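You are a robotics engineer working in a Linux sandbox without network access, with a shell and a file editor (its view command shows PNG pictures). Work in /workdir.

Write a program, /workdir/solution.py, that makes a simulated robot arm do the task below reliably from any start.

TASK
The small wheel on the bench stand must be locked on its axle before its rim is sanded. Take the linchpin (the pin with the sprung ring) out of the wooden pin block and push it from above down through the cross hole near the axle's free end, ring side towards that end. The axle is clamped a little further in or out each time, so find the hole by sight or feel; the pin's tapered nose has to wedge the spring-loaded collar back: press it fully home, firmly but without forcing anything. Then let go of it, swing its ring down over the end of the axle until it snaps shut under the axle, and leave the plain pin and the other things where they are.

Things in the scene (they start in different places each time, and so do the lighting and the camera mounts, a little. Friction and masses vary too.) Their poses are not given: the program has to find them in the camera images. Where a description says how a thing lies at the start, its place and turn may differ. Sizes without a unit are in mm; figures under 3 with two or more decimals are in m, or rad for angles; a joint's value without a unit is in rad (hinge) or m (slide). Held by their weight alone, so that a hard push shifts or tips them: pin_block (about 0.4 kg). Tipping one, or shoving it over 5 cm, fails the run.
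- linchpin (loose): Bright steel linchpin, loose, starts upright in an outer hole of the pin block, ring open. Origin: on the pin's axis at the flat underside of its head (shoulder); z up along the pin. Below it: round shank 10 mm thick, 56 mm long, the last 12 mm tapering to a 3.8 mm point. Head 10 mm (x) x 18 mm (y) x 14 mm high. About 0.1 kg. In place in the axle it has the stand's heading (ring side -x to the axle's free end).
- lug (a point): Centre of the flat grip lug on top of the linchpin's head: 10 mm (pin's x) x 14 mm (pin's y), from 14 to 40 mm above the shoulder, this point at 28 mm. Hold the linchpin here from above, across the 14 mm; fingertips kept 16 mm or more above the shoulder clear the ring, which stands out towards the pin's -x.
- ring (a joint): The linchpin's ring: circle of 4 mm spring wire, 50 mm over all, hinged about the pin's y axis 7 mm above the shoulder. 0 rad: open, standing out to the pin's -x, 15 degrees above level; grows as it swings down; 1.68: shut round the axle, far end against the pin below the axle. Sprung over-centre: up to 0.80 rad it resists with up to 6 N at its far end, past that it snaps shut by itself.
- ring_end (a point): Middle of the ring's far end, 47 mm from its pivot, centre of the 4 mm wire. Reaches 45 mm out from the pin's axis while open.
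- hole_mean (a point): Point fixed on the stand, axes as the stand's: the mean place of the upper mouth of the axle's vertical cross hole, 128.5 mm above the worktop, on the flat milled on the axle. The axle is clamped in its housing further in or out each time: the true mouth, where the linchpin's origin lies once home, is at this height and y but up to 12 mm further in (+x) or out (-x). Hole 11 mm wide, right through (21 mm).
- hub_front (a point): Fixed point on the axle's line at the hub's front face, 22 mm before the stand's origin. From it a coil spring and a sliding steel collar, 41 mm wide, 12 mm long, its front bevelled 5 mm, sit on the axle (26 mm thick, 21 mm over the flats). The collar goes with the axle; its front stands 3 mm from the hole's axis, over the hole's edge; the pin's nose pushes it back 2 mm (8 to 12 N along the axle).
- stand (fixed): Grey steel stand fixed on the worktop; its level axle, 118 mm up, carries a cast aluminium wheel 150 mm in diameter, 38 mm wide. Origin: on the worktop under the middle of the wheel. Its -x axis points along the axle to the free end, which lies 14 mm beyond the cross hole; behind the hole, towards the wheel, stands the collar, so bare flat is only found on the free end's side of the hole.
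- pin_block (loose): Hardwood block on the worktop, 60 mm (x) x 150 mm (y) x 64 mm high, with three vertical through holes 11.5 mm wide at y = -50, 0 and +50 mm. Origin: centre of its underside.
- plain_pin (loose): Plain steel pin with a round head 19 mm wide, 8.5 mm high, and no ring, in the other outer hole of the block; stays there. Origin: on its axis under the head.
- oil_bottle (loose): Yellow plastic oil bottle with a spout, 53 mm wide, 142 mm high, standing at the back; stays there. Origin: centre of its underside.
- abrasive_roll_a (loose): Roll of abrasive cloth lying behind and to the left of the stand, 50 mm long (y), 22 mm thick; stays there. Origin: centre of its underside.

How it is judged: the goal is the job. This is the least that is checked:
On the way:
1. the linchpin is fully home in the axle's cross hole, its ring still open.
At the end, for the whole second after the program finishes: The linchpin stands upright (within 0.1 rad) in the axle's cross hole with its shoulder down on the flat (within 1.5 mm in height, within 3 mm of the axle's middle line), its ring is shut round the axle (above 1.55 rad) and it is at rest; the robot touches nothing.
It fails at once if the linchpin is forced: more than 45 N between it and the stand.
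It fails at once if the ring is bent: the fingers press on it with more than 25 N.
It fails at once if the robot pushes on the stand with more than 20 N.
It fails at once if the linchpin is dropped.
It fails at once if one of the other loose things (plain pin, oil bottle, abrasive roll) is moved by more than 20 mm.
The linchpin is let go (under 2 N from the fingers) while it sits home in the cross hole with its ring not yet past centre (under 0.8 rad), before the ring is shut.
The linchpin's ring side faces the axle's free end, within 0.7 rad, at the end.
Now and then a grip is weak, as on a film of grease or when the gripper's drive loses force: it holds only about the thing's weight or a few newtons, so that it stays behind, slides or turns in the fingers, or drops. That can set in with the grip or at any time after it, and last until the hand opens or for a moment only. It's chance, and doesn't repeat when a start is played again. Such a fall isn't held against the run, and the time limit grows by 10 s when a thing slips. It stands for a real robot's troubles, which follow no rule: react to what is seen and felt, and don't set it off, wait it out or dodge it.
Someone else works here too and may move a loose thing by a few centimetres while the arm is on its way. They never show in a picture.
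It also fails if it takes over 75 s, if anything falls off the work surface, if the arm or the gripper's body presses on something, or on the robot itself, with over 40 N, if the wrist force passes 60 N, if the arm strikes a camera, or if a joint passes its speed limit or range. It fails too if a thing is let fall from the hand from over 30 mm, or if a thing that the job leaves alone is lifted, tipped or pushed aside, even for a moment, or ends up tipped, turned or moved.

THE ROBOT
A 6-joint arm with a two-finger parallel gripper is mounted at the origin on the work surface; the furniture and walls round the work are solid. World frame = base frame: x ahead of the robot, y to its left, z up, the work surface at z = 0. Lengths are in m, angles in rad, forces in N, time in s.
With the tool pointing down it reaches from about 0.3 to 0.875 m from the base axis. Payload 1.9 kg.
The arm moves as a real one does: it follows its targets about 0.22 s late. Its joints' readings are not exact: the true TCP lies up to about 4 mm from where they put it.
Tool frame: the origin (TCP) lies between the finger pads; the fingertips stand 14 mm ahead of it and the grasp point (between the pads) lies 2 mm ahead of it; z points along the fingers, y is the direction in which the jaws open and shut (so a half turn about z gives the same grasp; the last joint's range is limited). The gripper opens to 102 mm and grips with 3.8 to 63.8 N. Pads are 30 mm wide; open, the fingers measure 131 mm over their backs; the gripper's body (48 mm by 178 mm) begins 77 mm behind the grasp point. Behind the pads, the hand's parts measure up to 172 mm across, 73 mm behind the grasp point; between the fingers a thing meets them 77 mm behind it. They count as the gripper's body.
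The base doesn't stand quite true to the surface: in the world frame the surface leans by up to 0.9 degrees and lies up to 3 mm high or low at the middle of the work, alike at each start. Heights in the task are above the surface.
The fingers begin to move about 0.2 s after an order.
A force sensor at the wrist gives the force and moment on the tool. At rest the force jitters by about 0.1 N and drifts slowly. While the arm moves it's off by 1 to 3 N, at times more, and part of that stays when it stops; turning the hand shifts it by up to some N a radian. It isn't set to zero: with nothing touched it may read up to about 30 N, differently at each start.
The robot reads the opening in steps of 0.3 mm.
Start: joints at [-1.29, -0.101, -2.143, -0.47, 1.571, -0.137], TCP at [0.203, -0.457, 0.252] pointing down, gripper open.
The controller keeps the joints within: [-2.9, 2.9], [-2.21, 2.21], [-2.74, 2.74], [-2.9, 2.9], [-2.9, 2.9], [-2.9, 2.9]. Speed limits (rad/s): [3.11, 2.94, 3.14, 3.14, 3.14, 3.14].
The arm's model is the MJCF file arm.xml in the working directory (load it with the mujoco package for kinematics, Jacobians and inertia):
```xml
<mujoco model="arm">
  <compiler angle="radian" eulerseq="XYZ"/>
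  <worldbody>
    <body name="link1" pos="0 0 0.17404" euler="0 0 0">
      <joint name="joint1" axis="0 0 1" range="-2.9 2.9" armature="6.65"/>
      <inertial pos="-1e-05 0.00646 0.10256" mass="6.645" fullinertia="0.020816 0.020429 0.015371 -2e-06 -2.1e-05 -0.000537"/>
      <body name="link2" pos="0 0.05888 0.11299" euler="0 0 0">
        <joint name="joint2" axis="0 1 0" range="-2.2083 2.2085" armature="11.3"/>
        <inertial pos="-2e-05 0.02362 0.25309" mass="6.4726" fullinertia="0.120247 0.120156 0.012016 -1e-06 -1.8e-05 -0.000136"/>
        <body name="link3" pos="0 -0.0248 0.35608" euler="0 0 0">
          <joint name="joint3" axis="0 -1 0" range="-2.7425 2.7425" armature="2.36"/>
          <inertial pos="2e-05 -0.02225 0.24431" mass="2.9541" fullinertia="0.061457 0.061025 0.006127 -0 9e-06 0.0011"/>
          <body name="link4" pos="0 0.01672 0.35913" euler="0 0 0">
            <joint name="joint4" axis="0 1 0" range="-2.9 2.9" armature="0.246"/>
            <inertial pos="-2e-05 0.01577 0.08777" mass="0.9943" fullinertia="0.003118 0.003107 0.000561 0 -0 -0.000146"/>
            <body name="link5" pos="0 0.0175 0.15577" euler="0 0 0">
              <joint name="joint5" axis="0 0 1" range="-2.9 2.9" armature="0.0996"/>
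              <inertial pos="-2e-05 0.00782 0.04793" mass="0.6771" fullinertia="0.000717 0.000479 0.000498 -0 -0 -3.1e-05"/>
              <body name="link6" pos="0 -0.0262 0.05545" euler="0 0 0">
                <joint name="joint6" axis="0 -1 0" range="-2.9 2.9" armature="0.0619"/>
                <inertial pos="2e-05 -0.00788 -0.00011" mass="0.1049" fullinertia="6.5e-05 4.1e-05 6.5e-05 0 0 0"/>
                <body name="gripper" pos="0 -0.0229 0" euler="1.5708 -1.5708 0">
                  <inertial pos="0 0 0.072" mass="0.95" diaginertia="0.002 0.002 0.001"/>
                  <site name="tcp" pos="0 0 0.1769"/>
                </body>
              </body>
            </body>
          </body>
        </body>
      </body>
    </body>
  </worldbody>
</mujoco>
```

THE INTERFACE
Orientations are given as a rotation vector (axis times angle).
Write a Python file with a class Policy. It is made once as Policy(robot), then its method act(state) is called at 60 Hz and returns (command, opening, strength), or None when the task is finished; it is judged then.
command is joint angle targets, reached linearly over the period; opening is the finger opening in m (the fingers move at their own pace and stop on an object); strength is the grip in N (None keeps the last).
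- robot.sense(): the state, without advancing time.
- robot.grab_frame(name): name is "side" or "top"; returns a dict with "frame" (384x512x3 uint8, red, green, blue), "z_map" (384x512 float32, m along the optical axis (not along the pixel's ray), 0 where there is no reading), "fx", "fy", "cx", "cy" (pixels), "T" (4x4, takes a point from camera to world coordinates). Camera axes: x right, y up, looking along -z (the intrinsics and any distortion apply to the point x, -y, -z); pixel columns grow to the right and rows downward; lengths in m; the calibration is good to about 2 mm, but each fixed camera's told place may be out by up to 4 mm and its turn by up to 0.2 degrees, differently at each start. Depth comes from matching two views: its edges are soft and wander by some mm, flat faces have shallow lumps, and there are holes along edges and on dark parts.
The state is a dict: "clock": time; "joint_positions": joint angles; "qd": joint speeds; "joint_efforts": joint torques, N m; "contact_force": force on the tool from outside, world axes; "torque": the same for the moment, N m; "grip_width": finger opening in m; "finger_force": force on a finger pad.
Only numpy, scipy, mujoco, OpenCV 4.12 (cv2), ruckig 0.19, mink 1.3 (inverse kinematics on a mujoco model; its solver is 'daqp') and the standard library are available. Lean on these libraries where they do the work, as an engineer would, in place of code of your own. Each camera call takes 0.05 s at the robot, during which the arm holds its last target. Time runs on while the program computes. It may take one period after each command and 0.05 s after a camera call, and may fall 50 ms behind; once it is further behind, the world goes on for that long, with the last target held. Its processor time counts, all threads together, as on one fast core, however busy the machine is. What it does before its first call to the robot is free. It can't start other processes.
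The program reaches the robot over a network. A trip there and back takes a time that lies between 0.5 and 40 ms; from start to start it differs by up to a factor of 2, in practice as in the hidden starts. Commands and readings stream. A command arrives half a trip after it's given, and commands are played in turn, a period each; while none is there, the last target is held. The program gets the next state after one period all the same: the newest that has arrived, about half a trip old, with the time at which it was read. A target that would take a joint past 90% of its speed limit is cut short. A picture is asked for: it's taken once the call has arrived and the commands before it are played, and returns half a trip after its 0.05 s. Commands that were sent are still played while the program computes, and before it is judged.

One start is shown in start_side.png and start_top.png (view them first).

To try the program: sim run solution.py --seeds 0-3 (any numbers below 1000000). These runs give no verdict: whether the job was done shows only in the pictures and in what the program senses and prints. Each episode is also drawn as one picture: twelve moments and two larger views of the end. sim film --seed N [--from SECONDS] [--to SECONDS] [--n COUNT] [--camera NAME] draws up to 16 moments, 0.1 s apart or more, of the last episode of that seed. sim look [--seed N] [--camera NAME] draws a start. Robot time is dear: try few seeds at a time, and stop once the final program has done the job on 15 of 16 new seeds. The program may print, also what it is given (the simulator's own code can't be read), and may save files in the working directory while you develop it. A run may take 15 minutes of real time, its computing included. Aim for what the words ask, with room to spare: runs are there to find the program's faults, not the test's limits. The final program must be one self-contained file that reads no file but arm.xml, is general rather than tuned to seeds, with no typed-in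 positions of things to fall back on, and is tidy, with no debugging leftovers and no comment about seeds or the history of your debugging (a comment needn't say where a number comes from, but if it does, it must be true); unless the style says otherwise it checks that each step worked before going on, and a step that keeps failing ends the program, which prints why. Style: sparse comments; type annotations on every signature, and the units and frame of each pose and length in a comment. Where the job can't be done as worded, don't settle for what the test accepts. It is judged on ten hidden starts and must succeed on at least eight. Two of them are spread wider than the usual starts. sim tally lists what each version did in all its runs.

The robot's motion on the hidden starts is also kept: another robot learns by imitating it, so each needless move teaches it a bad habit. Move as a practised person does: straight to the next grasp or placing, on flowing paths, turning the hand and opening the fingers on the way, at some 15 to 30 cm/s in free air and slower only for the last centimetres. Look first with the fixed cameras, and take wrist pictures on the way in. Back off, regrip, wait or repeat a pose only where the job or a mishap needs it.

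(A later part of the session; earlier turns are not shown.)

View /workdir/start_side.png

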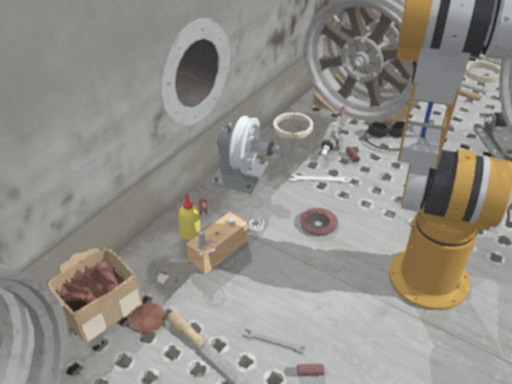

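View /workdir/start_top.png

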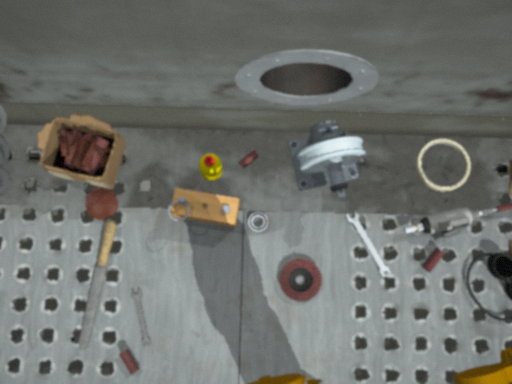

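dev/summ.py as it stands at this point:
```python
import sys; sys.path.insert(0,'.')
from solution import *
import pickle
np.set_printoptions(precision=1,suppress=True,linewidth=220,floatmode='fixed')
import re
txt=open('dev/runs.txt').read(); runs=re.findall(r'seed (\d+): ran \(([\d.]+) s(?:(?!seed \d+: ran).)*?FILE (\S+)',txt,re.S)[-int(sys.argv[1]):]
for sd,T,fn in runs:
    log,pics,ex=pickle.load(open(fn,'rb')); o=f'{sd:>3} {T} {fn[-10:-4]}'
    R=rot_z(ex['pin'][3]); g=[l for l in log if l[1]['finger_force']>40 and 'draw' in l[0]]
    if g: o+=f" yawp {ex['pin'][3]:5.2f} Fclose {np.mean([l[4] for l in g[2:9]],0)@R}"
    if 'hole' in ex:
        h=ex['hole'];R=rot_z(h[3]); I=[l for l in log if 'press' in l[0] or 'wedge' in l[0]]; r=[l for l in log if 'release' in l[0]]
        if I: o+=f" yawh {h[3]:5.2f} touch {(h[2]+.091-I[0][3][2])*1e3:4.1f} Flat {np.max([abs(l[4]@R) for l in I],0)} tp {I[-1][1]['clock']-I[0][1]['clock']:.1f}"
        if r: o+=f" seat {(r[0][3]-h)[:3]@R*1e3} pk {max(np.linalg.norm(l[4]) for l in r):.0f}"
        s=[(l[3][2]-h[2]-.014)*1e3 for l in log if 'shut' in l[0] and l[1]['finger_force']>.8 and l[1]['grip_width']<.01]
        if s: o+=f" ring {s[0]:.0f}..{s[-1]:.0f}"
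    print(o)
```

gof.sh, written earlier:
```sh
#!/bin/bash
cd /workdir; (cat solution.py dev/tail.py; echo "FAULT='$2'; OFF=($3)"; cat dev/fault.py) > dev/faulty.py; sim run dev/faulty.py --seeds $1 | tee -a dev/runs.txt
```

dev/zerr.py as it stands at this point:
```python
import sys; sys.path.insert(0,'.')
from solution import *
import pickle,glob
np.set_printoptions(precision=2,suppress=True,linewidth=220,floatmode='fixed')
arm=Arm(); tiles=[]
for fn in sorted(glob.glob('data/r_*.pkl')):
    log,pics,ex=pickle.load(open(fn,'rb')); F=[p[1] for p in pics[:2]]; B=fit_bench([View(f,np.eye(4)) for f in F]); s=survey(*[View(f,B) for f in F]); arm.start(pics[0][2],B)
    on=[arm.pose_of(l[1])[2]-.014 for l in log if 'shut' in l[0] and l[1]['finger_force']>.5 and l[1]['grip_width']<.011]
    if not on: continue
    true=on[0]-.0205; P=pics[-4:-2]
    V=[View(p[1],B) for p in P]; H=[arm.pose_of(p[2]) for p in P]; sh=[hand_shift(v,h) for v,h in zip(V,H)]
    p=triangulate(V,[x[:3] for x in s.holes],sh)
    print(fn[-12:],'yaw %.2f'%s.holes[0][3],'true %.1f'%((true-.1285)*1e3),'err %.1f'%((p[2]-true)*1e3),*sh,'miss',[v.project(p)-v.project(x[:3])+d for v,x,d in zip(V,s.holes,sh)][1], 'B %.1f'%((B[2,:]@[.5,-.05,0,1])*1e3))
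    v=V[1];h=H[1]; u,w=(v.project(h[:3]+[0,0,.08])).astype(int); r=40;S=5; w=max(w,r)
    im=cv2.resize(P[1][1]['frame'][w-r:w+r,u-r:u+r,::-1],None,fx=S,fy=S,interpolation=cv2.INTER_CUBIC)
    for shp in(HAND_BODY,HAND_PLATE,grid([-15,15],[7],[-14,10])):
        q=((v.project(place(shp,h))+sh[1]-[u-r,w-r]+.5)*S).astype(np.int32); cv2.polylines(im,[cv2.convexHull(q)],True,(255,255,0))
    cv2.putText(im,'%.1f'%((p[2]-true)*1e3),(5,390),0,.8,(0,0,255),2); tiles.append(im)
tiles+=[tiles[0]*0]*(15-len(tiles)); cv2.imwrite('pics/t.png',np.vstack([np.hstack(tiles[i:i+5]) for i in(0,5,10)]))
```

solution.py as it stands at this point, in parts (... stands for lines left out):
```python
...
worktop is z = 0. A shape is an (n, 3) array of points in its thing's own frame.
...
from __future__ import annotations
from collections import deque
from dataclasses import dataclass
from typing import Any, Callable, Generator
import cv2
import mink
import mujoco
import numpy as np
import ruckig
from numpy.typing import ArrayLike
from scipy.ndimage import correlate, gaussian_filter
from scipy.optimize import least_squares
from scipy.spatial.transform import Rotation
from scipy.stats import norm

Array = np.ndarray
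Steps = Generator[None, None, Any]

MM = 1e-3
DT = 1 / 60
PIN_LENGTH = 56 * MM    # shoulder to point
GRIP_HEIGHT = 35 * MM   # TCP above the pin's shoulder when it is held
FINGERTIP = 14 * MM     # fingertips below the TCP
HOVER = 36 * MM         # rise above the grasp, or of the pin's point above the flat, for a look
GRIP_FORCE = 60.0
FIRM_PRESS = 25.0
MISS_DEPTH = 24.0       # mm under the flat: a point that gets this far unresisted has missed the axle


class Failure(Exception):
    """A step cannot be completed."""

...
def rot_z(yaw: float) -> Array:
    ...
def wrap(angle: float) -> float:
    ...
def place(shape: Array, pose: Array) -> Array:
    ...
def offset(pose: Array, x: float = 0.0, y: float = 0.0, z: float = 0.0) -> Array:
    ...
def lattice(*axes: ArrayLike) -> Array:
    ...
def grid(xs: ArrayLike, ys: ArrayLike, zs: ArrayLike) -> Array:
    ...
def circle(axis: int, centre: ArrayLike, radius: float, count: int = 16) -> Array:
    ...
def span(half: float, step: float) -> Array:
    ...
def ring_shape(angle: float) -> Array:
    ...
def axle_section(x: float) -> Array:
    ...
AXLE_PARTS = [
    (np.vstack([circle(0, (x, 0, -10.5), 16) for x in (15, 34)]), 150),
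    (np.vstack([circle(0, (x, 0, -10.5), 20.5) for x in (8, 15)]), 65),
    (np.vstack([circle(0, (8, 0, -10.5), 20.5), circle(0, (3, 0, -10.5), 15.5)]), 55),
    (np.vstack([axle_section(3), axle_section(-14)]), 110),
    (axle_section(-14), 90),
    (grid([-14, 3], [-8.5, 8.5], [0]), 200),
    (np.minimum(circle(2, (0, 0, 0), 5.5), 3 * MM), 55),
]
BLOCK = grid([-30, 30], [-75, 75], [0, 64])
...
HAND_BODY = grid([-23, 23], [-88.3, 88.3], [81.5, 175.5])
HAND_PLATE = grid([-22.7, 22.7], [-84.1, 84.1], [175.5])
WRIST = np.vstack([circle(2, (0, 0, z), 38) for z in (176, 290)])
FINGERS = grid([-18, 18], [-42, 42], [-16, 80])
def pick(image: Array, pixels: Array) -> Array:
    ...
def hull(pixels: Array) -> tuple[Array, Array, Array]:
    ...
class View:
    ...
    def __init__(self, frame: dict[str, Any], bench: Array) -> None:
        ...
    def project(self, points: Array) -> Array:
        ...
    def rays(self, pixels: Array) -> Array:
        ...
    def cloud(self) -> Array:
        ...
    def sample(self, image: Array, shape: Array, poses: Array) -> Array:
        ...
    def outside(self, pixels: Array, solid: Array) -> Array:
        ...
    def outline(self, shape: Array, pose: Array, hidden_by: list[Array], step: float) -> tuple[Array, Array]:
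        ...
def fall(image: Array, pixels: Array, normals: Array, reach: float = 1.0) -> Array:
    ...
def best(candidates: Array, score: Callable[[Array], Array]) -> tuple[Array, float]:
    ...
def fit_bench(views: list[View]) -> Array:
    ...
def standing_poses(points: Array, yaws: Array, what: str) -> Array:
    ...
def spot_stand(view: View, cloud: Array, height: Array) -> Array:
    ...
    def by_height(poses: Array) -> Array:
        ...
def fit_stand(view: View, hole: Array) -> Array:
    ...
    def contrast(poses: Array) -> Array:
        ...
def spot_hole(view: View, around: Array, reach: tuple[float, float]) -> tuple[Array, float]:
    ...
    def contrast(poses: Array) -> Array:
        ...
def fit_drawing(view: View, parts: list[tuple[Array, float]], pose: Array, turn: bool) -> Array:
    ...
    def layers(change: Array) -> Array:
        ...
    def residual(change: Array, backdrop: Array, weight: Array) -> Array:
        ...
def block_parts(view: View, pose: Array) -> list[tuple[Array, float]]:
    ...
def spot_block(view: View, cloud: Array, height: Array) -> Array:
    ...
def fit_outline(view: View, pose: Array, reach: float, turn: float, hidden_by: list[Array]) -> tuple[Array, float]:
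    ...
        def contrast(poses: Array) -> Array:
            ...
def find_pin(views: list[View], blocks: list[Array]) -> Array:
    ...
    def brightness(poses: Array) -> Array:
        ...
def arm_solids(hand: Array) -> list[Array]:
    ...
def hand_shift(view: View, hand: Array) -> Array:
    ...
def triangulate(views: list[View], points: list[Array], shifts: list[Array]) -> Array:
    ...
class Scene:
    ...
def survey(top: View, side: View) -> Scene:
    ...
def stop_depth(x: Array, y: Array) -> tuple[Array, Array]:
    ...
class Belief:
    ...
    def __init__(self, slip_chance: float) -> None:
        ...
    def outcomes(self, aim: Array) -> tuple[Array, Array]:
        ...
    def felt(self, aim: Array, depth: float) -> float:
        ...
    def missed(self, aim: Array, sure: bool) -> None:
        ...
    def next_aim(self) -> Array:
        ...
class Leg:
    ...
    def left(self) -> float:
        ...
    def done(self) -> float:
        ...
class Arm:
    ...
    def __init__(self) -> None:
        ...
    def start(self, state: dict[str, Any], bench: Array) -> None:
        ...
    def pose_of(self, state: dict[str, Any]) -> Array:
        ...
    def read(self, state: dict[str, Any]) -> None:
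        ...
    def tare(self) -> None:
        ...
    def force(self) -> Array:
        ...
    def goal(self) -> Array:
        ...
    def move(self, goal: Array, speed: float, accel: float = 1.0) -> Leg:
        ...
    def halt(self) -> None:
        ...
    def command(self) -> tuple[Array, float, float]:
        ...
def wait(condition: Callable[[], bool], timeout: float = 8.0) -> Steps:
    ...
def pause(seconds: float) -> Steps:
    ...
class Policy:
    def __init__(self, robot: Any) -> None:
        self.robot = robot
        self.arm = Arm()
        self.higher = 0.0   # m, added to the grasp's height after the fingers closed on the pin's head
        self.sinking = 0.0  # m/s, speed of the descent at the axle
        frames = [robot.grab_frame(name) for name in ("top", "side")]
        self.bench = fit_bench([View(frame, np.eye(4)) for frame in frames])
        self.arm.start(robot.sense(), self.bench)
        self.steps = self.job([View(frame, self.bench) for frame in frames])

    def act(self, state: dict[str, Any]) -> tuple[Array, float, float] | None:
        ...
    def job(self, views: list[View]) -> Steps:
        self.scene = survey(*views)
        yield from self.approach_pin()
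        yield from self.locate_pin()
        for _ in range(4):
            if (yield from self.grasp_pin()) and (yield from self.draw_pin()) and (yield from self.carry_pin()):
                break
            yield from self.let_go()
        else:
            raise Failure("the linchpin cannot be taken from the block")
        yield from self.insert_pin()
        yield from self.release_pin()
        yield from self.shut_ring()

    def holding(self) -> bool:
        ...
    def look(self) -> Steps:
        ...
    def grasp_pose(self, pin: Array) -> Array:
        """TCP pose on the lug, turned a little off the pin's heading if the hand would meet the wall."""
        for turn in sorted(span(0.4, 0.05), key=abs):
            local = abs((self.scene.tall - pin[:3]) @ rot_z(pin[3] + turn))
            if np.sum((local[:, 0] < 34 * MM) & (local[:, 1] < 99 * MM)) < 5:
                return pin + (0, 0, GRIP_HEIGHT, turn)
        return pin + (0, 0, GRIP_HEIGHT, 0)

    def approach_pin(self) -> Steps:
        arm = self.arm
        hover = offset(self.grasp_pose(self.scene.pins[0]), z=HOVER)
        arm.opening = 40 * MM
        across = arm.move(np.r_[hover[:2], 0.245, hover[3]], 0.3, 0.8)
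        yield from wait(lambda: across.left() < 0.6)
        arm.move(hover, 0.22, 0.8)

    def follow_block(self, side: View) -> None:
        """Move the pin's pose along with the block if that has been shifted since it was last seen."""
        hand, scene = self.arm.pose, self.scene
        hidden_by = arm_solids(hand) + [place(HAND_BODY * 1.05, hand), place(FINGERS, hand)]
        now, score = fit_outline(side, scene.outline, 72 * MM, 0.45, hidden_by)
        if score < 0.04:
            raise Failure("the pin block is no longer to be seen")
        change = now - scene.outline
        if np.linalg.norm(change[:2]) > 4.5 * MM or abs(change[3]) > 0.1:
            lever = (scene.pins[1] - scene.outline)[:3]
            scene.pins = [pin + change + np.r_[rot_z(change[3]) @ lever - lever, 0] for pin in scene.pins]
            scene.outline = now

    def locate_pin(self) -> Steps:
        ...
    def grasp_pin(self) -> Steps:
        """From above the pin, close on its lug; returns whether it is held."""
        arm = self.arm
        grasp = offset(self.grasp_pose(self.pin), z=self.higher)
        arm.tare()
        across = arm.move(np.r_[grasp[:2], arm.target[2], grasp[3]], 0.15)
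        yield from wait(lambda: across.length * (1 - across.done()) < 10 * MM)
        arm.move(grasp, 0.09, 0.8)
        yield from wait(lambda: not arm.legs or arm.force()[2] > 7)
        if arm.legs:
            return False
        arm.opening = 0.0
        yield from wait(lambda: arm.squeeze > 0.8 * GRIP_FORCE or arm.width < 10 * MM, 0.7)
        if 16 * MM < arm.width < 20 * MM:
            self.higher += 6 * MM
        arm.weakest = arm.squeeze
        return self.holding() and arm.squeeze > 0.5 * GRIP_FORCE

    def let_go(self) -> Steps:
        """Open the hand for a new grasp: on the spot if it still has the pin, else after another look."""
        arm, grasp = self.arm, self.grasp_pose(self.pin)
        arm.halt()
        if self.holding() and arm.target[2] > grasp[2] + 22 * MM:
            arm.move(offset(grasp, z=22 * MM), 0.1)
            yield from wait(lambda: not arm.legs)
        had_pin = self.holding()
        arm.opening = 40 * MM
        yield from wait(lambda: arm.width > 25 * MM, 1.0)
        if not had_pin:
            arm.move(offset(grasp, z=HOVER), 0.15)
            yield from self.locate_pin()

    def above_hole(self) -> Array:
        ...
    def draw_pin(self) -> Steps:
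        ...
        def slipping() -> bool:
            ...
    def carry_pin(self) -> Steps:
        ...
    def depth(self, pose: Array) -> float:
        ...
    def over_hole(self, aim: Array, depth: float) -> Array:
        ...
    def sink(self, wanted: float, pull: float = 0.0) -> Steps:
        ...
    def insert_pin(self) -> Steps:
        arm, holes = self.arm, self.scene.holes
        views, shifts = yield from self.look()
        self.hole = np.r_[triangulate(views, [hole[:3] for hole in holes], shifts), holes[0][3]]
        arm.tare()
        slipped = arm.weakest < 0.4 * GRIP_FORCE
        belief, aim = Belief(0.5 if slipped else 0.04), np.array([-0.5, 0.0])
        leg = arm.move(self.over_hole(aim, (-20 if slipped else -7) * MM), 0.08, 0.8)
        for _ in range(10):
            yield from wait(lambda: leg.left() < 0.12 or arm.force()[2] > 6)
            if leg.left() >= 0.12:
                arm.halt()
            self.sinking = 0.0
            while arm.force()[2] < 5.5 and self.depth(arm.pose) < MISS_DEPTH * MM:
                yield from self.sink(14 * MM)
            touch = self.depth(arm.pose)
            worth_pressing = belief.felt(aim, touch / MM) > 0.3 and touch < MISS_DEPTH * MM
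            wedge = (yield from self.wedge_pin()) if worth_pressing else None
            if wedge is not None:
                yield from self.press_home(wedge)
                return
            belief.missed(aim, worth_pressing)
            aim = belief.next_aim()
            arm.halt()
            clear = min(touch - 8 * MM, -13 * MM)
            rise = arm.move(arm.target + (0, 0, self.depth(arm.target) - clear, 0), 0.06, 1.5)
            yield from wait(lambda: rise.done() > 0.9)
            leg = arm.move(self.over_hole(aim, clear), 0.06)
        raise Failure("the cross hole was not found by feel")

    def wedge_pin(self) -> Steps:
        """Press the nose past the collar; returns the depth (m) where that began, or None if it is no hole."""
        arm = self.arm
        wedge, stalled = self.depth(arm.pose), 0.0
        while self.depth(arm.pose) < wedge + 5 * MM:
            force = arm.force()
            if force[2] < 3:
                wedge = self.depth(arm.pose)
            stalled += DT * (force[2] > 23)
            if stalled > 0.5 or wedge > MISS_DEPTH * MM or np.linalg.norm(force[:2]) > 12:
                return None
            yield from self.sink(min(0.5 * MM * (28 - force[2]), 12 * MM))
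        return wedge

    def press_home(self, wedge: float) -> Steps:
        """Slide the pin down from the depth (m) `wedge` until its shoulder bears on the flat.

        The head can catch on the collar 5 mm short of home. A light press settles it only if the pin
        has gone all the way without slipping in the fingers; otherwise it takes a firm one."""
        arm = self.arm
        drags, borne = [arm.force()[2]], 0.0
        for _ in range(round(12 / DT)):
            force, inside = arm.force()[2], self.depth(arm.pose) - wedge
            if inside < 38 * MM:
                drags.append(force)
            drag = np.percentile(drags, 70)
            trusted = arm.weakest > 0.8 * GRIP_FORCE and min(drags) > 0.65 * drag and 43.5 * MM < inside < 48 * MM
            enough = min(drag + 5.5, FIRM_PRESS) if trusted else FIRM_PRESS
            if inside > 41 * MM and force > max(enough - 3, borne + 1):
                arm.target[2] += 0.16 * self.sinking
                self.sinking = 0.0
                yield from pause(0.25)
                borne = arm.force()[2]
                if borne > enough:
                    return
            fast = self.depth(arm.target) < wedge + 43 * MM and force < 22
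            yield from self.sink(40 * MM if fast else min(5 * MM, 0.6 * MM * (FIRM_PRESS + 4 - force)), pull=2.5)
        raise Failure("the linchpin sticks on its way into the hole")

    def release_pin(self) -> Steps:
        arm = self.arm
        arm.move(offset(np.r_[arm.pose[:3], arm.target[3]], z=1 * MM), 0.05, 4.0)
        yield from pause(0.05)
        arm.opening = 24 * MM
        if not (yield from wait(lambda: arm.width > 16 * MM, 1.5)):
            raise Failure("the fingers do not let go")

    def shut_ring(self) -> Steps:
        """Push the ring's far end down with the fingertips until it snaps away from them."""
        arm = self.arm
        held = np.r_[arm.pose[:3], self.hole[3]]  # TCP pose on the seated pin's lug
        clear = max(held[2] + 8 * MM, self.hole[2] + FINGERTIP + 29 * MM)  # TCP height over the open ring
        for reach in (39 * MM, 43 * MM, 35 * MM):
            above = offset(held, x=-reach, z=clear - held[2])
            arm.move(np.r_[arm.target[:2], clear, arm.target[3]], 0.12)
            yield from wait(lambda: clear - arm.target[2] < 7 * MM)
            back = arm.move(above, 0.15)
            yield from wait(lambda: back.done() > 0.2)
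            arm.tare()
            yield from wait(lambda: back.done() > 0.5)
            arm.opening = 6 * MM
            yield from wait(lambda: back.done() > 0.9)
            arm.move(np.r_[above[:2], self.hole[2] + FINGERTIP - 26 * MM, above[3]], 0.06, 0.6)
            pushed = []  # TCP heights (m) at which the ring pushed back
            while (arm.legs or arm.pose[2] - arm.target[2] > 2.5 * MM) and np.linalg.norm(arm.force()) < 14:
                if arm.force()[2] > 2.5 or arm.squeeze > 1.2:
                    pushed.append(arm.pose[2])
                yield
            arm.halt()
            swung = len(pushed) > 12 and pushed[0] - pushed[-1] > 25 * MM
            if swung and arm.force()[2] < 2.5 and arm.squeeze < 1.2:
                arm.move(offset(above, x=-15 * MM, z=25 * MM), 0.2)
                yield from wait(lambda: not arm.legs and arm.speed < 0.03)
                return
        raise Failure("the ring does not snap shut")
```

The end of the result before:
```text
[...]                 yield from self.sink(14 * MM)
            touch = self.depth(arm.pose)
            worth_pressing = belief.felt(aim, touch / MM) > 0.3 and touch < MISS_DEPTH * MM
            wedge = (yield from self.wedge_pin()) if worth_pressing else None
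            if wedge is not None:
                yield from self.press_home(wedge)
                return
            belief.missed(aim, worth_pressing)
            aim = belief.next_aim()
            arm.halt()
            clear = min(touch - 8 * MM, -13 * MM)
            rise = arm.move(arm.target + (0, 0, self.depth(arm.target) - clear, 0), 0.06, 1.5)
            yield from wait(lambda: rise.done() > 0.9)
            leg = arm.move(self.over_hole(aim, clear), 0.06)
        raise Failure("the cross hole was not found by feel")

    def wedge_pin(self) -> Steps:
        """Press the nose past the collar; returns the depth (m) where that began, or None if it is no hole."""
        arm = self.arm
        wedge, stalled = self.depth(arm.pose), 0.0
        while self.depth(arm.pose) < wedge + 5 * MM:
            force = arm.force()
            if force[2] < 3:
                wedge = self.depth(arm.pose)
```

```bash
cd /workdir; python - <<'E'
s=open('solution.py').read()
def sub(a,b):
    global s
    assert s.count(a)==1,(s.count(a),a); s=s.replace(a,b)
def between(a,b,new):
    global s
    i=s.index(a); j=s.index(b,i) if b else len(s); s=s[:i]+new+s[j:]
sub('GRIP_HEIGHT = 35 * MM   # TCP above the pin\'s shoulder when it is held\n','')
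sub('''        self.higher = 0.0   # m, added to the grasp's height after the fingers closed on the pin's head
        self.sinking = 0.0  # m/s, speed of the descent at the axle
''','''        self.grip_height = 35 * MM  # TCP above the pin's shoulder when it is held
        self.sinking = 0.0          # m/s, speed of the descent at the axle
''')
sub('offset(self.grasp_pose(self.pin), z=self.higher)','self.grasp_pose(self.pin)')
sub('''        if 16 * MM < arm.width < 20 * MM:
            self.higher += 6 * MM''','''        if 17 * MM < arm.width < 20 * MM:  # on the head, under the lug
            self.grip_height += 6 * MM''')
between('        for turn in sorted(span(0.4','    def approach_pin','''        def crowding(turn: float) -> tuple[int, float]:
            local = abs((self.scene.tall - pin[:3]) @ rot_z(pin[3] + turn))
            return np.sum((local[:, 0] < 34 * MM) & (local[:, 1] < 99 * MM)) // 5, abs(turn)

        return pin + (0, 0, self.grip_height, min(span(0.4, 0.05), key=crowding))

''')
s=s.replace('GRIP_HEIGHT','self.grip_height')
sub('if score < 0.04:\n            raise Failure("the pin block is no','if score < 0.03:\n            raise Failure("the pin block is no')
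sub('''                if borne > enough:
                    return''','''                if borne > enough:
                    print(f"Pin home: {(self.depth(arm.pose) - wedge) / MM:.1f} mm past the wedge, "
                          f"bearing {borne:.0f} N against a drag of {drag:.0f} N.")
                    return''')
sub('''arm.squeeze < 1.2:
                arm.move''','''arm.squeeze < 1.2:
                first, last = (np.array([pushed[0], pushed[-1]]) - FINGERTIP - self.hole[2]) / MM
                print(f"Ring shut: met {first:.0f} mm over the flat, snapped away at {last:.0f} mm.")
                arm.move''')
sub('''                break
            yield from self.let_go()''','''                break
            print("The grip did not hold; gripping again.")
            yield from self.let_go()''')
sub('''            belief.missed(aim, worth_pressing)
''','''            print("The point missed the hole; feeling on.")
            belief.missed(aim, worth_pressing)
''')
open('solution.py','w').write(s)
E
cat >> dev/fault.py <<'E'
    def grasp_pose(s,pin): return super().grasp_pose(pin)+(0,0,0,.3*('turn' in FAULT))
    def over_hole(s,aim,depth):
        if 'slid' in FAULT and not hasattr(s,'z'): s.z=1; s.hole[2]-=.010
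        return super().over_hole(aim,depth)
    def insert_pin(s):
        if 'slid' in FAULT: s.arm.weakest=5
        yield from super().insert_pin()
    def draw_pin(s):
        s.n=getattr(s,'n',0)+1
        return (yield from super().draw_pin())
_F=Policy
class Policy(_F):
    def act(s,st):
        out=super().act(st); w=s.log[-1][0]
        if out and 'regrip' in FAULT and getattr(s,'n',0)==1 and ('draw' in w or 'let_go' in w) and out[1]==0: out=(out[0],out[1],3.8)
        return out
E
dev/gof.sh 16 turn 0,0; dev/gof.sh 26 slid,regrip 0,0; python dev/summ.py 2
```

```text
seed 16: ran (16.57 s, 0.35 s of it while the program computed)
  peaks (forces smoothed over 0.04 s; joint_speed as a share of its limit): {'wrist_N': 26.91, 'joint_speed': 0.28}
  printed:
    0.1 approach_pin/approach_pin w=101.9 ff=0 | 4.0 grasp_pin w=39.9 ff=0 | 5.2 draw_pin/draw_pin w=15.1 ff=53 | 5.9 carry_pin/carry_pin w=14.3 ff=60 | 7.8 insert_pin w=14.3 ff=60 | 9.9 wedge_pin w=14.3 ff=60 | 10.5 press_home w=14.3 ff=60 | Pin home: 41.4 mm past the wedge, bearing 28 N against a drag of 14 N.
    12.1 release_pin w=14.3 ff=60 | 12.4 shut_ring w=16.4 ff=0 | Ring shut: met 26 mm over the flat, snapped away at -4 mm.
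    15.2  w=5.9 ff=0 | FILE /workdir/data/r_949179.pkl
seed 16 drawn, picture: /workdir/pics/film_43_16.png
1 run
seed 26: ran (18.13 s, 0.38 s of it while the program computed)
  peaks (forces smoothed over 0.04 s; joint_speed as a share of its limit): {'wrist_N': 29.56, 'joint_speed': 0.48}
  printed:
    0.1 approach_pin/approach_pin w=101.9 ff=0 | 3.9 grasp_pin w=39.9 ff=0 | 5.0 draw_pin/draw_pin w=13.6 ff=60 | The grip did not hold; gripping again.
    5.0 let_go w=13.8 ff=4 | 5.3 grasp_pin w=25.6 ff=0 | 5.7 draw_pin/draw_pin w=13.6 ff=60 | 6.4 carry_pin/carry_pin w=13.6 ff=60 | 8.2 insert_pin w=13.6 ff=60 | 10.7 wedge_pin w=13.6 ff=60 | 11.2 press_home w=13.6 ff=60 | Pin home: 45.8 mm past the wedge, bearing 30 N against a drag of 13 N.
    13.7 release_pin w=13.6 ff=60 | 14.0 shut_ring w=18.2 ff=0 | Ring shut: met 29 mm over the flat, snapped away at -3 mm.
    16.7  w=5.9 ff=0 | FILE /workdir/data/r_298748.pkl
seed 26 drawn, picture: /workdir/pics/film_44_26.png
1 run
 16 16.57 949179 yawp  0.34 Fclose [-0.8  0.4  2.3] yawh -0.10 touch  8.0 Flat [ 6.5  1.5 27.5] tp 2.2 seat [-0.3 -0.0 41.7] pk 28 ring 26..-3
 26 18.13 298748 yawp -0.60 Fclose [ 1.1  0.8 -2.2] yawh  0.16 touch  3.8 Flat [ 8.1  4.5 29.7] tp 3.0 seat [ 0.8  0.4 41.4] pk 31 ring 29..-4
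```

```bash
cd /workdir; cat > dev/mz.py <<'E'
import sys,pickle,numpy as np
np.set_printoptions(precision=3,suppress=True,linewidth=200,floatmode='fixed')
for fn in sys.argv[1:]:
    log,pics,ex=pickle.load(open(f'data/r_{fn}.pkl','rb')); I=[l for l in log if l[0].endswith('insert_pin')][-40:-10]; m0=np.mean([l[1]['torque'] for l in I],0); print(fn,'noise',np.std([l[1]['torque'] for l in I],0))
    P=[l for l in log if 'press_home' in l[0]][-100:]
    for i in range(0,len(P)-5,7): l=P[i]; print('%.1f'%((l[3][2]-ex['hole'][2])*1e3),np.round(l[4],1),np.mean([x[1]['torque'] for x in P[i:i+5]],0)-m0,'%.3f'%(l[3][3]-l[2][3]))
E
python dev/mz.py 949179 298748 101522
```

```text
949179 noise [0.009 0.012 0.008]
78.0 [-2.300  0.900 11.300] [ 0.018  0.503 -0.005] 0.000
77.0 [-2.300  0.700 11.500] [-0.001  0.507 -0.002] 0.000
75.4 [-2.000  0.800 11.900] [-0.014  0.497  0.001] 0.000
71.9 [-2.400  0.700 11.800] [-0.081  0.430 -0.009] 0.000
67.5 [-2.200  0.900 11.500] [-0.166  0.301 -0.008] 0.000
62.9 [-1.600 -0.600 10.300] [-0.201  0.212 -0.008] 0.000
58.9 [-1.400  0.600 13.900] [-0.029  0.123 -0.003] 0.000
54.9 [ 0.700  0.600 14.000] [-0.044 -0.157  0.001] 0.000
50.4 [ 1.200  1.100 14.100] [-0.064 -0.223 -0.002] 0.000
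46.0 [ 2.000  0.600 14.400] [-0.126 -0.376  0.003] 0.000
43.2 [ 0.500  0.100 16.600] [-0.001  0.330  0.008] 0.000
42.4 [-3.800  0.800 22.400] [0.180 1.053 0.023] 0.000
41.9 [-5.900  1.400 25.900] [0.232 1.324 0.029] 0.000
41.7 [-6.200  1.400 26.900] [0.183 1.223 0.014] 0.000
298748 noise [0.012 0.008 0.009]
59.8 [ 1.800  2.100 13.500] [ 0.317 -0.360  0.015] 0.000
55.3 [ 1.700  1.900 14.100] [ 0.203 -0.359  0.001] 0.000
50.8 [ 1.900  1.700 14.200] [ 0.058 -0.563  0.009] 0.000
47.7 [ 3.000  0.700 14.300] [-0.034 -0.582  0.006] 0.000
46.3 [ 2.700  0.600 14.200] [-0.062 -0.471  0.003] 0.000
45.4 [ 2.500  0.100 14.500] [-0.077 -0.431  0.014] 0.000
44.8 [ 2.100  0.200 14.600] [-0.079 -0.404  0.010] 0.000
44.1 [ 2.000  0.500 14.700] [-0.086 -0.406  0.011] 0.000
43.5 [ 1.900  0.300 14.200] [-0.090 -0.411  0.017] 0.000
43.0 [ 2.200  0.000 14.500] [-0.094 -0.409  0.027] 0.000
42.4 [ 2.400  0.300 14.600] [-0.096 -0.413  0.024] 0.000
41.8 [ 2.100  0.400 14.600] [-0.008 -0.055  0.023] 0.000
41.5 [-3.000  1.600 21.900] [0.397 1.339 0.040] 0.000
41.4 [-8.400  3.100 29.300] [0.585 2.000 0.039] 0.000
101522 noise [0.014 0.009 0.009]
53.3 [-0.900 -0.600 14.100] [-0.313  0.266 -0.005] -0.000
48.7 [-0.300 -0.900 14.000] [-0.372  0.116 -0.008] 0.000
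45.4 [-0.200 -1.300 14.600] [-0.418  0.035 -0.007] 0.000
43.9 [-0.000 -1.300 14.400] [-0.357  0.239 -0.016] 0.000
43.4 [-1.700 -0.700 18.100] [-0.283  0.469 -0.016] 0.000
42.4 [ 1.600 -1.800 12.200] [-0.461 -0.125 -0.034] 0.000
41.9 [ 0.600 -1.500 14.800] [-0.439 -0.080 -0.039] 0.001
41.5 [ 0.500 -1.600 15.400] [-0.455 -0.116 -0.047] 0.001
40.9 [ 0.900 -1.200 15.300] [-0.467 -0.154 -0.051] 0.001
40.4 [ 1.200 -2.000 15.700] [-0.445 -0.193 -0.051] 0.001
39.9 [ 1.400 -1.200 15.700] [-0.336 -0.237 -0.050] 0.001
39.4 [ 1.400 -1.100 15.700] [-0.307 -0.271 -0.049] 0.001
38.8 [ 1.400 -1.000 16.100] [-0.219  0.080 -0.054] 0.001
38.7 [-2.200 -0.000 21.500] [-0.107  0.584 -0.058] 0.001
```

```bash
cd /workdir; cp solution.py dev/v4.py; python - <<'E'
s=open('solution.py').read()
def sub(a,b):
    global s
    assert s.count(a)==1,(s.count(a),a); s=s.replace(a,b)
def between(a,b,new):
    global s
    i=s.index(a); j=s.index(b,i) if b else len(s); s=s[:i]+new+s[j:]
sub('''            if force[2] < 3:
                wedge''','''            if force[2] < 4.5:
                wedge''')
sub('FIRM_PRESS = 25.0','FIRM_PRESS = 24.0')
between('    def press_home','    def release_pin','''    def press_home(self, wedge: float) -> Steps:
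        """Slide the pin down from the depth (m) `wedge` until its shoulder bears on the flat.

        The head can catch on the collar 5 mm short of home. A stop counts as home if the pin has gone
        the full way without slipping in the fingers, or else if rocking it takes it no further."""
        arm = self.arm
        drags, borne, jams = [arm.force()[2]], 0.0, 0
        for _ in range(round(12 / DT)):
            force, inside = arm.force()[2], self.depth(arm.pose) - wedge
            if inside < 38 * MM:
                drags.append(force)
            drag = np.percentile(drags, 70)
            slipped = arm.weakest < 0.8 * GRIP_FORCE or np.sum(np.array(drags) < 0.6 * drag) > 4
            certain = not slipped and 43.5 * MM < inside < 49 * MM
            enough = min(drag + (5.5 if certain else 9), FIRM_PRESS)
            if inside > 39 * MM and force > max(enough - 3, borne + 1):
                arm.target[2] += 0.16 * self.sinking
                self.sinking = 0.0
                yield from pause(0.25)
                borne = arm.force()[2]
                if borne > enough:
                    if not certain and (yield from self.rock_pin(enough + 2)):
                        borne = 0.0
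                        continue
                    inside = self.depth(arm.pose) - wedge
                    if slipped or inside > 43.5 * MM:
                        print(f"Pin home: {inside / MM:.1f} mm past the wedge, "
                              f"bearing {borne:.0f} N against a drag of {drag:.0f} N.")
                        return
                    borne, jams = 0.0, jams + 1
                    if jams == 3:
                        break
            fast = self.depth(arm.target) < wedge + 43 * MM and force < 22
            yield from self.sink(40 * MM if fast else min(5 * MM, 0.6 * MM * (FIRM_PRESS + 4 - force)), pull=2.5)
        raise Failure("the linchpin sticks on its way into the hole")

    def rock_pin(self, press: float) -> Steps:
        """Turn the pin to and fro under a press (N) to square its head; returns whether it went on down."""
        arm = self.arm
        start, middle = self.depth(arm.pose), arm.target[3]
        for turn in (0.16, -0.16, 0.0):
            arm.move(np.r_[arm.target[:3], middle + turn], 0.07)
            while arm.legs:
                if self.depth(arm.pose) > start + 0.9 * MM:
                    arm.halt()
                    arm.move(np.r_[arm.target[:3], arm.pose[3]], 0.1, 2.0)
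                    return True
                yield from self.sink(0.25 * MM * (press - arm.force()[2]), pull=2.5)
        return False

''')
open('solution.py','w').write(s)
E
dev/gof.sh 16 turn 0,0; dev/gof.sh 13 late 0,0; python dev/summ.py 2
cat > dev/t_belief.py <<'E'
import sys; sys.path.insert(0,'.')
from solution import *
rng=np.random.default_rng(0)
for name,ch,sd,zs in(('normal',.04,(2,2,2),0),('wide',.04,(3.5,3.5,2),0),('slid',.5,(4,1.7,2),14)):
    N=[]
    for t in range(200):
        e=rng.normal(0,sd); e[2]-=rng.uniform(0,zs); b=Belief(ch); aim=np.array([-.5,0])
        for n in range(1,12):
            d,en=stop_depth(np.array(aim[0]+e[0]),np.array(aim[1]+e[1])); d=float(d+e[2]+rng.normal(0,.7)) if d<MISS_DEPTH else MISS_DEPTH
            w=b.felt(aim,d)>.3 and d<MISS_DEPTH
            if w and en: break
            b.missed(aim,w); aim=b.next_aim()
        N.append(n)
    print(name,np.bincount(N,minlength=12)[1:])
E
python dev/t_belief.py
```

```text
seed 16: ran (18.72 s, 0.35 s of it while the program computed)
  peaks (forces smoothed over 0.04 s; joint_speed as a share of its limit): {'wrist_N': 23.31, 'joint_speed': 0.28}
  printed:
    0.1 approach_pin/approach_pin w=101.9 ff=0 | 4.0 grasp_pin w=39.9 ff=0 | 5.2 draw_pin/draw_pin w=15.1 ff=53 | 5.9 carry_pin/carry_pin w=14.3 ff=60 | 7.8 insert_pin w=14.3 ff=60 | 9.9 wedge_pin w=14.3 ff=60 | 10.5 press_home w=14.3 ff=60 | 12.0 press_home/rock_pin w=14.3 ff=60 | 12.9 press_home w=14.3 ff=60 | Pin home: 45.7 mm past the wedge, bearing 22 N against a drag of 14 N.
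    14.4 release_pin w=14.3 ff=60 | 14.7 shut_ring w=16.4 ff=0 | Ring shut: met 21 mm over the flat, snapped away at -11 mm.
    17.3  w=5.9 ff=0 | FILE /workdir/data/r_034343.pkl
seed 16 drawn, picture: /workdir/pics/film_45_16.png
1 run
seed 13: ran (20.69 s, 0.38 s of it while the program computed)
  peaks (forces smoothed over 0.04 s; joint_speed as a share of its limit): {'wrist_N': 21.29, 'joint_speed': 0.29}
  printed:
    0.1 approach_pin/approach_pin w=101.9 ff=0 | 4.0 grasp_pin w=39.9 ff=0 | 5.1 draw_pin/draw_pin w=13.6 ff=60 | 5.9 carry_pin/carry_pin w=13.6 ff=60 | 7.5 insert_pin w=13.6 ff=60 | 9.9 wedge_pin w=13.6 ff=60 | 10.4 press_home w=13.6 ff=60 | 13.8 press_home/rock_pin w=14.1 ff=11 | Pin home: 51.0 mm past the wedge, bearing 21 N against a drag of 11 N.
    16.2 release_pin w=14.6 ff=11 | 16.5 shut_ring w=17.9 ff=3 | Ring shut: met 21 mm over the flat, snapped away at -12 mm.
    19.3  w=5.9 ff=0 | FILE /workdir/data/r_713021.pkl
seed 13 drawn, picture: /workdir/pics/film_46_13.png
1 run
 16 18.72 034343 yawp  0.34 Fclose [-0.8  0.4  2.3] yawh -0.10 touch  8.0 Flat [ 6.7  1.5 24.3] tp 4.5 seat [-1.0  0.2 37.4] pk 22 ring 21..-10
 13 20.69 713021 yawp -0.14 Fclose [-0.6 -0.8  3.0] yawh -0.20 touch 12.6 Flat [ 3.5  2.1 21.5] tp 6.3 seat [-2.9  1.0 27.4] pk 23 ring 21..-12
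normal [158  22  10   8   2   0   0   0   0   0   0]
wide [79 51 19 31 13  3  2  1  1  0  0]
slid [68 42 41 44  4  0  1  0  0  0  0]
```

```bash
cd /workdir; awk 'length>120' solution.py; sim run solution.py --seeds 100-107 | grep -v drawn
```

```text
seed 100: ran (17.43 s, 0.37 s of it while the program computed)
  peaks (forces smoothed over 0.04 s; joint_speed as a share of its limit): {'wrist_N': 18.05, 'joint_speed': 0.33}
  printed:
    Pin home: 45.1 mm past the wedge, bearing 19 N against a drag of 11 N.
    Ring shut: met 19 mm over the flat, snapped away at -14 mm.
seed 101: ran (18.43 s, 0.38 s of it while the program computed)
  peaks (forces smoothed over 0.04 s; joint_speed as a share of its limit): {'wrist_N': 21.48, 'joint_speed': 0.31}
  printed:
    Pin home: 46.5 mm past the wedge, bearing 22 N against a drag of 15 N.
    Ring shut: met 21 mm over the flat, snapped away at -12 mm.
seed 102: ran (16.96 s, 0.33 s of it while the program computed)
  peaks (forces smoothed over 0.04 s; joint_speed as a share of its limit): {'wrist_N': 22.82, 'joint_speed': 0.27}
  printed:
    Pin home: 45.7 mm past the wedge, bearing 24 N against a drag of 16 N.
    Ring shut: met 21 mm over the flat, snapped away at -13 mm.
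seed 103: ran (17.49 s, 0.38 s of it while the program computed)
  peaks (forces smoothed over 0.04 s; joint_speed as a share of its limit): {'wrist_N': 20.73, 'joint_speed': 0.29}
  printed:
    Pin home: 45.2 mm past the wedge, bearing 21 N against a drag of 12 N.
    Ring shut: met 20 mm over the flat, snapped away at -11 mm.
seed 104: ran (17.35 s, 0.35 s of it while the program computed)
  peaks (forces smoothed over 0.04 s; joint_speed as a share of its limit): {'wrist_N': 19.97, 'joint_speed': 0.28}
  printed:
    Pin home: 45.6 mm past the wedge, bearing 21 N against a drag of 13 N.
    Ring shut: met 23 mm over the flat, snapped away at -11 mm.
seed 105: ran (16.37 s, 0.35 s of it while the program computed)
  peaks (forces smoothed over 0.04 s; joint_speed as a share of its limit): {'wrist_N': 21.27, 'joint_speed': 0.29}
  printed:
    Pin home: 45.4 mm past the wedge, bearing 22 N against a drag of 14 N.
    Ring shut: met 20 mm over the flat, snapped away at -14 mm.
seed 106: ran (18.87 s, 0.38 s of it while the program computed)
  peaks (forces smoothed over 0.04 s; joint_speed as a share of its limit): {'wrist_N': 20.58, 'joint_speed': 0.3}
  printed:
    Pin home: 45.7 mm past the wedge, bearing 22 N against a drag of 15 N.
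    Ring shut: met 20 mm over the flat, snapped away at -13 mm.
seed 107: ran (17.32 s, 0.33 s of it while the program computed)
  peaks (forces smoothed over 0.04 s; joint_speed as a share of its limit): {'wrist_N': 20.28, 'joint_speed': 0.27}
  printed:
    Pin home: 45.2 mm past the wedge, bearing 21 N against a drag of 13 N.
    Ring shut: met 19 mm over the flat, snapped away at -14 mm.
8 run
```

```bash
cd /workdir; sim run solution.py --seeds 108-115 | grep -v drawn; python - <<'E'
import cv2,numpy as np,glob
out=[];top=[]
for s in range(100,116):
    im=cv2.imread(sorted(glob.glob(f'pics/film_*_{s}.png'))[-1]); out.append(cv2.resize(im[770:990,780:1000],(440,440),interpolation=cv2.INTER_CUBIC)); cv2.putText(out[-1],str(s),(5,25),0,.8,(0,255,255),2)
cv2.imwrite('pics/t.png',np.vstack([np.hstack(out[i:i+4]) for i in range(0,16,4)]))
E
```

View /workdir/pics/t.png

```text
seed 108: ran (16.21 s, 0.33 s of it while the program computed)
  peaks (forces smoothed over 0.04 s; joint_speed as a share of its limit): {'wrist_N': 17.83, 'joint_speed': 0.24}
  printed:
    Pin home: 45.4 mm past the wedge, bearing 19 N against a drag of 12 N.
    Ring shut: met 21 mm over the flat, snapped away at -11 mm.
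seed 109: ran (17.12 s, 0.33 s of it while the program computed)
  peaks (forces smoothed over 0.04 s; joint_speed as a share of its limit): {'wrist_N': 19.32, 'joint_speed': 0.35}
  printed:
    Pin home: 45.2 mm past the wedge, bearing 20 N against a drag of 12 N.
    Ring shut: met 21 mm over the flat, snapped away at -12 mm.
seed 110: ran (20.81 s, 0.34 s of it while the program computed)
  peaks (forces smoothed over 0.04 s; joint_speed as a share of its limit): {'wrist_N': 27.62, 'joint_speed': 0.32}
  printed:
    Pin home: 44.9 mm past the wedge, bearing 25 N against a drag of 15 N.
    Ring shut: met 20 mm over the flat, snapped away at -15 mm.
seed 111: ran (18.33 s, 0.36 s of it while the program computed)
  peaks (forces smoothed over 0.04 s; joint_speed as a share of its limit): {'wrist_N': 20.1, 'joint_speed': 0.29}
  printed:
    Pin home: 46.0 mm past the wedge, bearing 21 N against a drag of 11 N.
    Ring shut: met 19 mm over the flat, snapped away at -14 mm.
seed 112: ran (20.33 s, 0.37 s of it while the program computed)
  peaks (forces smoothed over 0.04 s; joint_speed as a share of its limit): {'wrist_N': 33.16, 'joint_speed': 0.28}
  printed:
    Pin home: 48.9 mm past the wedge, bearing 24 N against a drag of 14 N.
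    Ring shut: met 23 mm over the flat, snapped away at -10 mm.
seed 113: ran (17.63 s, 0.34 s of it while the program computed)
  peaks (forces smoothed over 0.04 s; joint_speed as a share of its limit): {'wrist_N': 21.44, 'joint_speed': 0.27}
  printed:
    Pin home: 45.3 mm past the wedge, bearing 22 N against a drag of 12 N.
    Ring shut: met 19 mm over the flat, snapped away at -14 mm.
seed 114: ran (16.71 s, 0.33 s of it while the program computed)
  peaks (forces smoothed over 0.04 s; joint_speed as a share of its limit): {'wrist_N': 17.63, 'joint_speed': 0.41}
  printed:
    Pin home: 45.1 mm past the wedge, bearing 19 N against a drag of 12 N.
    Ring shut: met 18 mm over the flat, snapped away at -16 mm.
seed 115: ran (20.97 s, 0.36 s of it while the program computed)
  peaks (forces smoothed over 0.04 s; joint_speed as a share of its limit): {'wrist_N': 26.62, 'joint_speed': 0.35}
  printed:
    Pin home: 45.1 mm past the wedge, bearing 25 N against a drag of 15 N.
    Ring shut: met 20 mm over the flat, snapped away at -13 mm.
8 run
```

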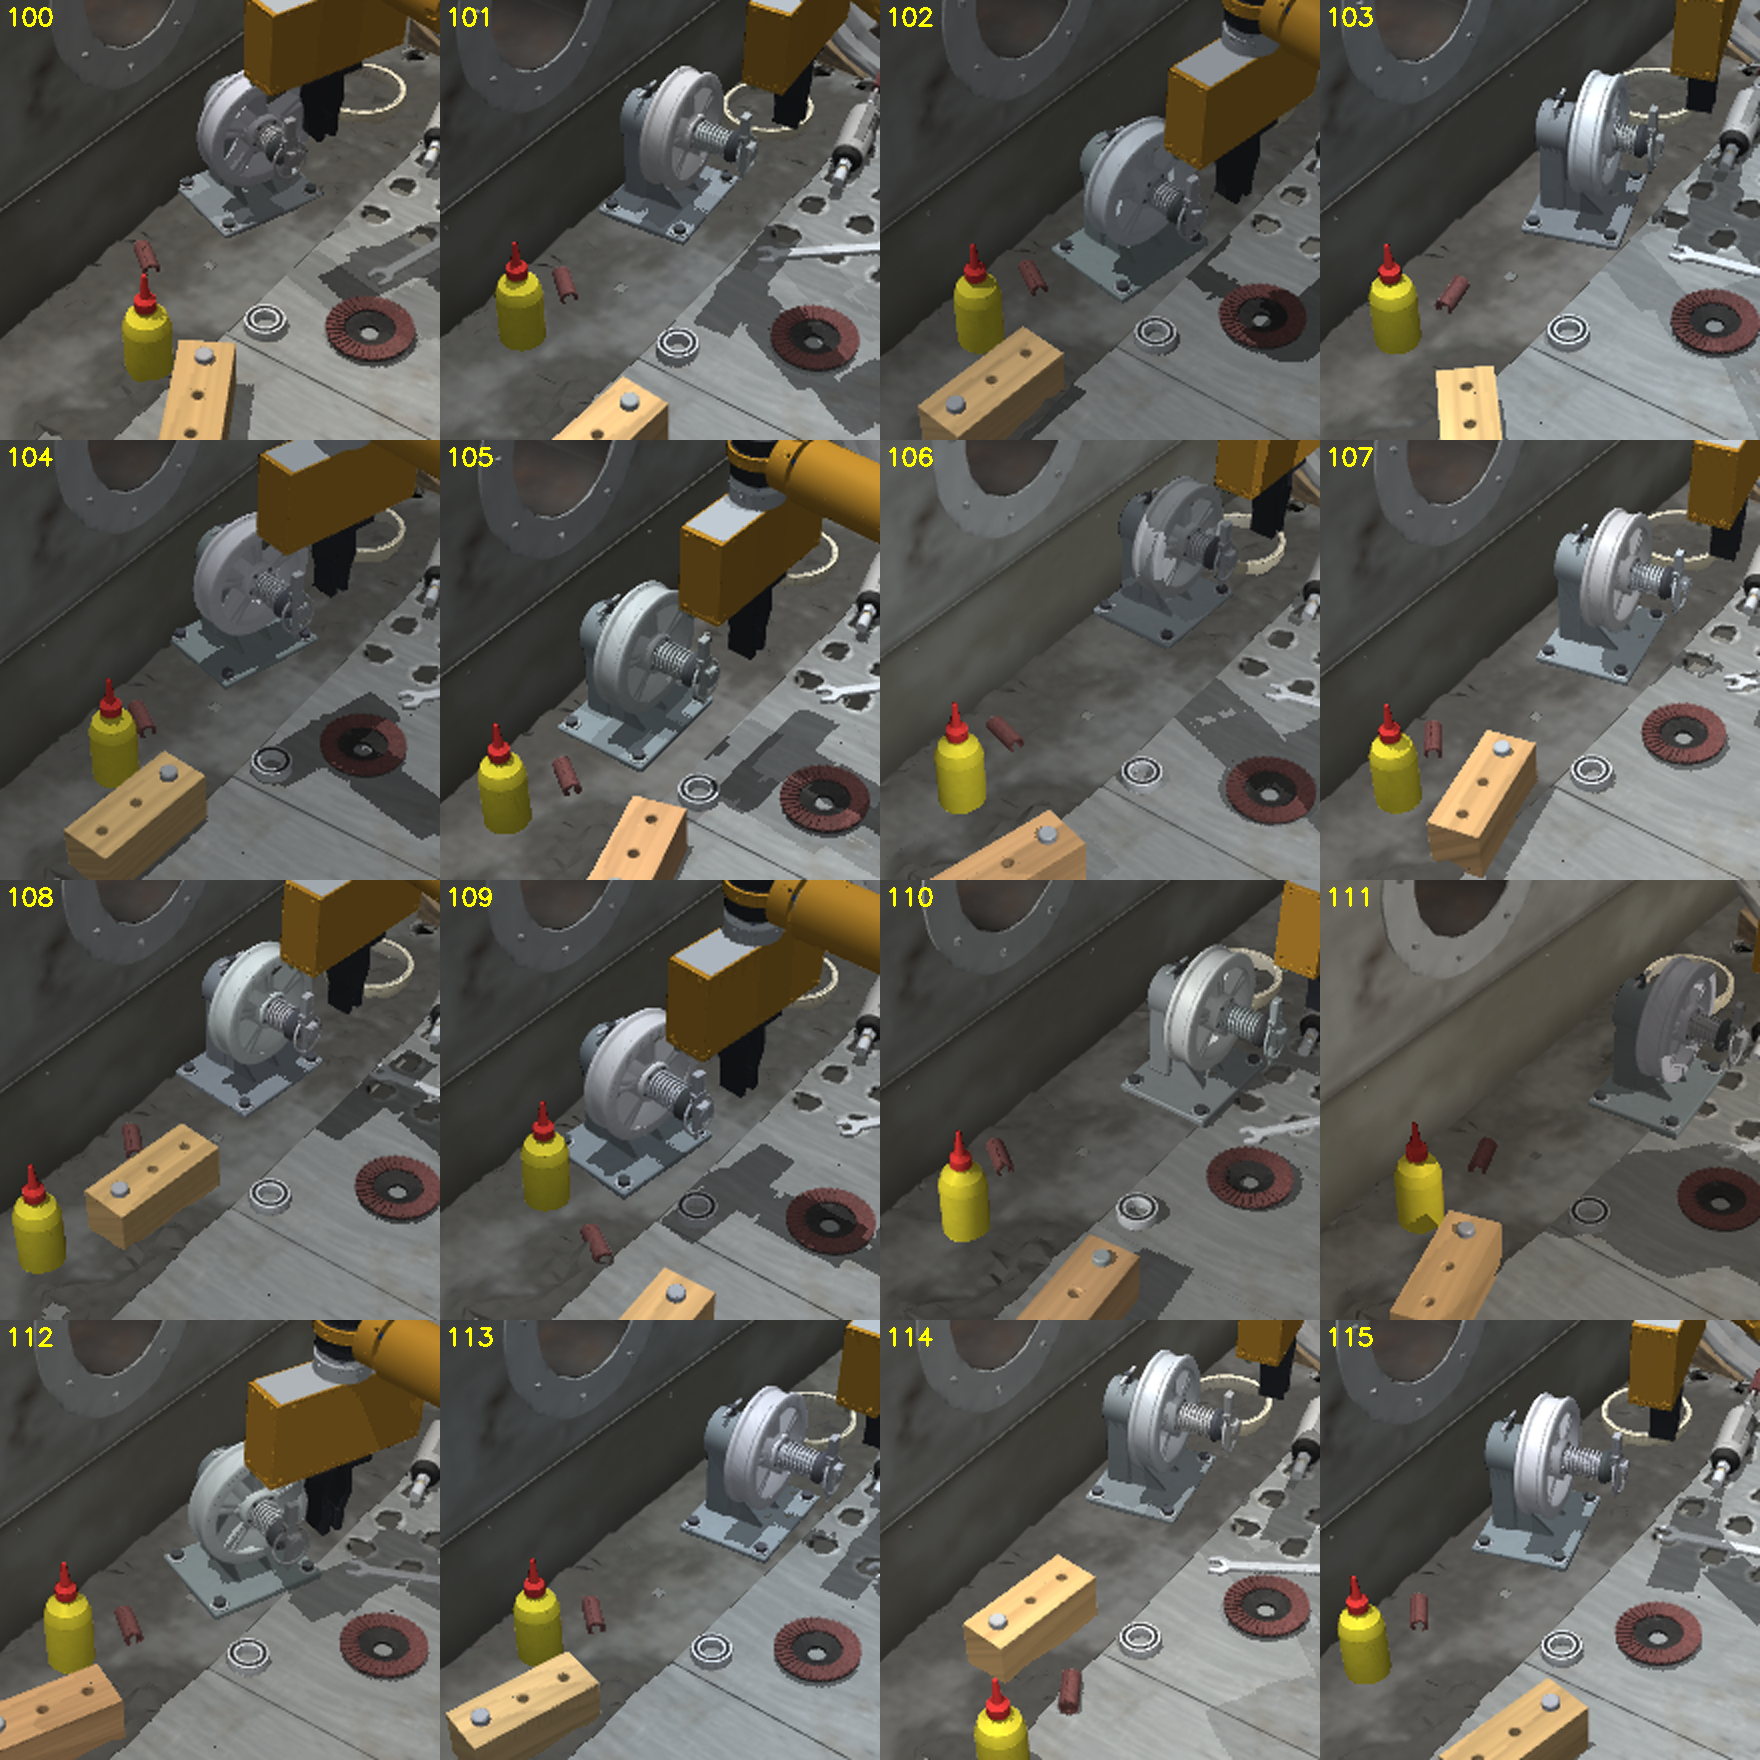

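```bash
cd /workdir && sim tally | tail -60; ls -la solution.py; python -m py_compile solution.py && echo ok; grep -n -i -E "seed|debug|open\(|np\.save|imwrite" solution.py; wc -l solution.py
```

```text
versions 1-5: 26 runs
version 6, dev/faulty.py: 1 runs, on seeds 12; peak wrist force 16 N, highest fall 0 mm, largest shift of a thing to be left alone 2 mm
version 7, dev/faulty.py: 1 runs, on seeds 13; peak wrist force 14 N, highest fall 0 mm, largest shift of a thing to be left alone 2 mm
version 8, dev/faulty.py: 1 runs, on seeds 14; peak wrist force 21 N, highest fall 0 mm, largest shift of a thing to be left alone 2 mm
version 9, dev/faulty.py: 1 runs, on seeds 15; peak wrist force 22 N, highest fall 0 mm, largest shift of a thing to be left alone 2 mm
version 10, dev/faulty.py: 1 runs, on seeds 12; peak wrist force 27 N, highest fall 0 mm, largest shift of a thing to be left alone 2 mm
version 11, dev/faulty.py: 1 runs, on seeds 13; peak wrist force 26 N, highest fall 0 mm, largest shift of a thing to be left alone 2 mm
version 12, dev/logged.py: 10 runs, on seeds 16-25; peak wrist force 50 N, highest fall 0 mm, largest shift of a thing to be left alone 2 mm
version 13, dev/faulty.py: 1 runs, on seeds 16; peak wrist force 27 N, highest fall 0 mm, largest shift of a thing to be left alone 2 mm
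version 14, dev/faulty.py: 1 runs, on seeds 26; peak wrist force 30 N, highest fall 0 mm, largest shift of a thing to be left alone 1 mm
version 15, dev/faulty.py: 1 runs, on seeds 16; peak wrist force 23 N, highest fall 0 mm, largest shift of a thing to be left alone 2 mm
version 16, dev/faulty.py: 1 runs, on seeds 13; peak wrist force 21 N, highest fall 0 mm, largest shift of a thing to be left alone 2 mm
version 17, solution.py as it stands: 16 runs, on seeds 100-115; peak wrist force 33 N, highest fall 0 mm, largest shift of a thing to be left alone 2 mm
-rw-r--r-- 1 agent agent 42940 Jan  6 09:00 solution.py
ok
895 solution.py
```

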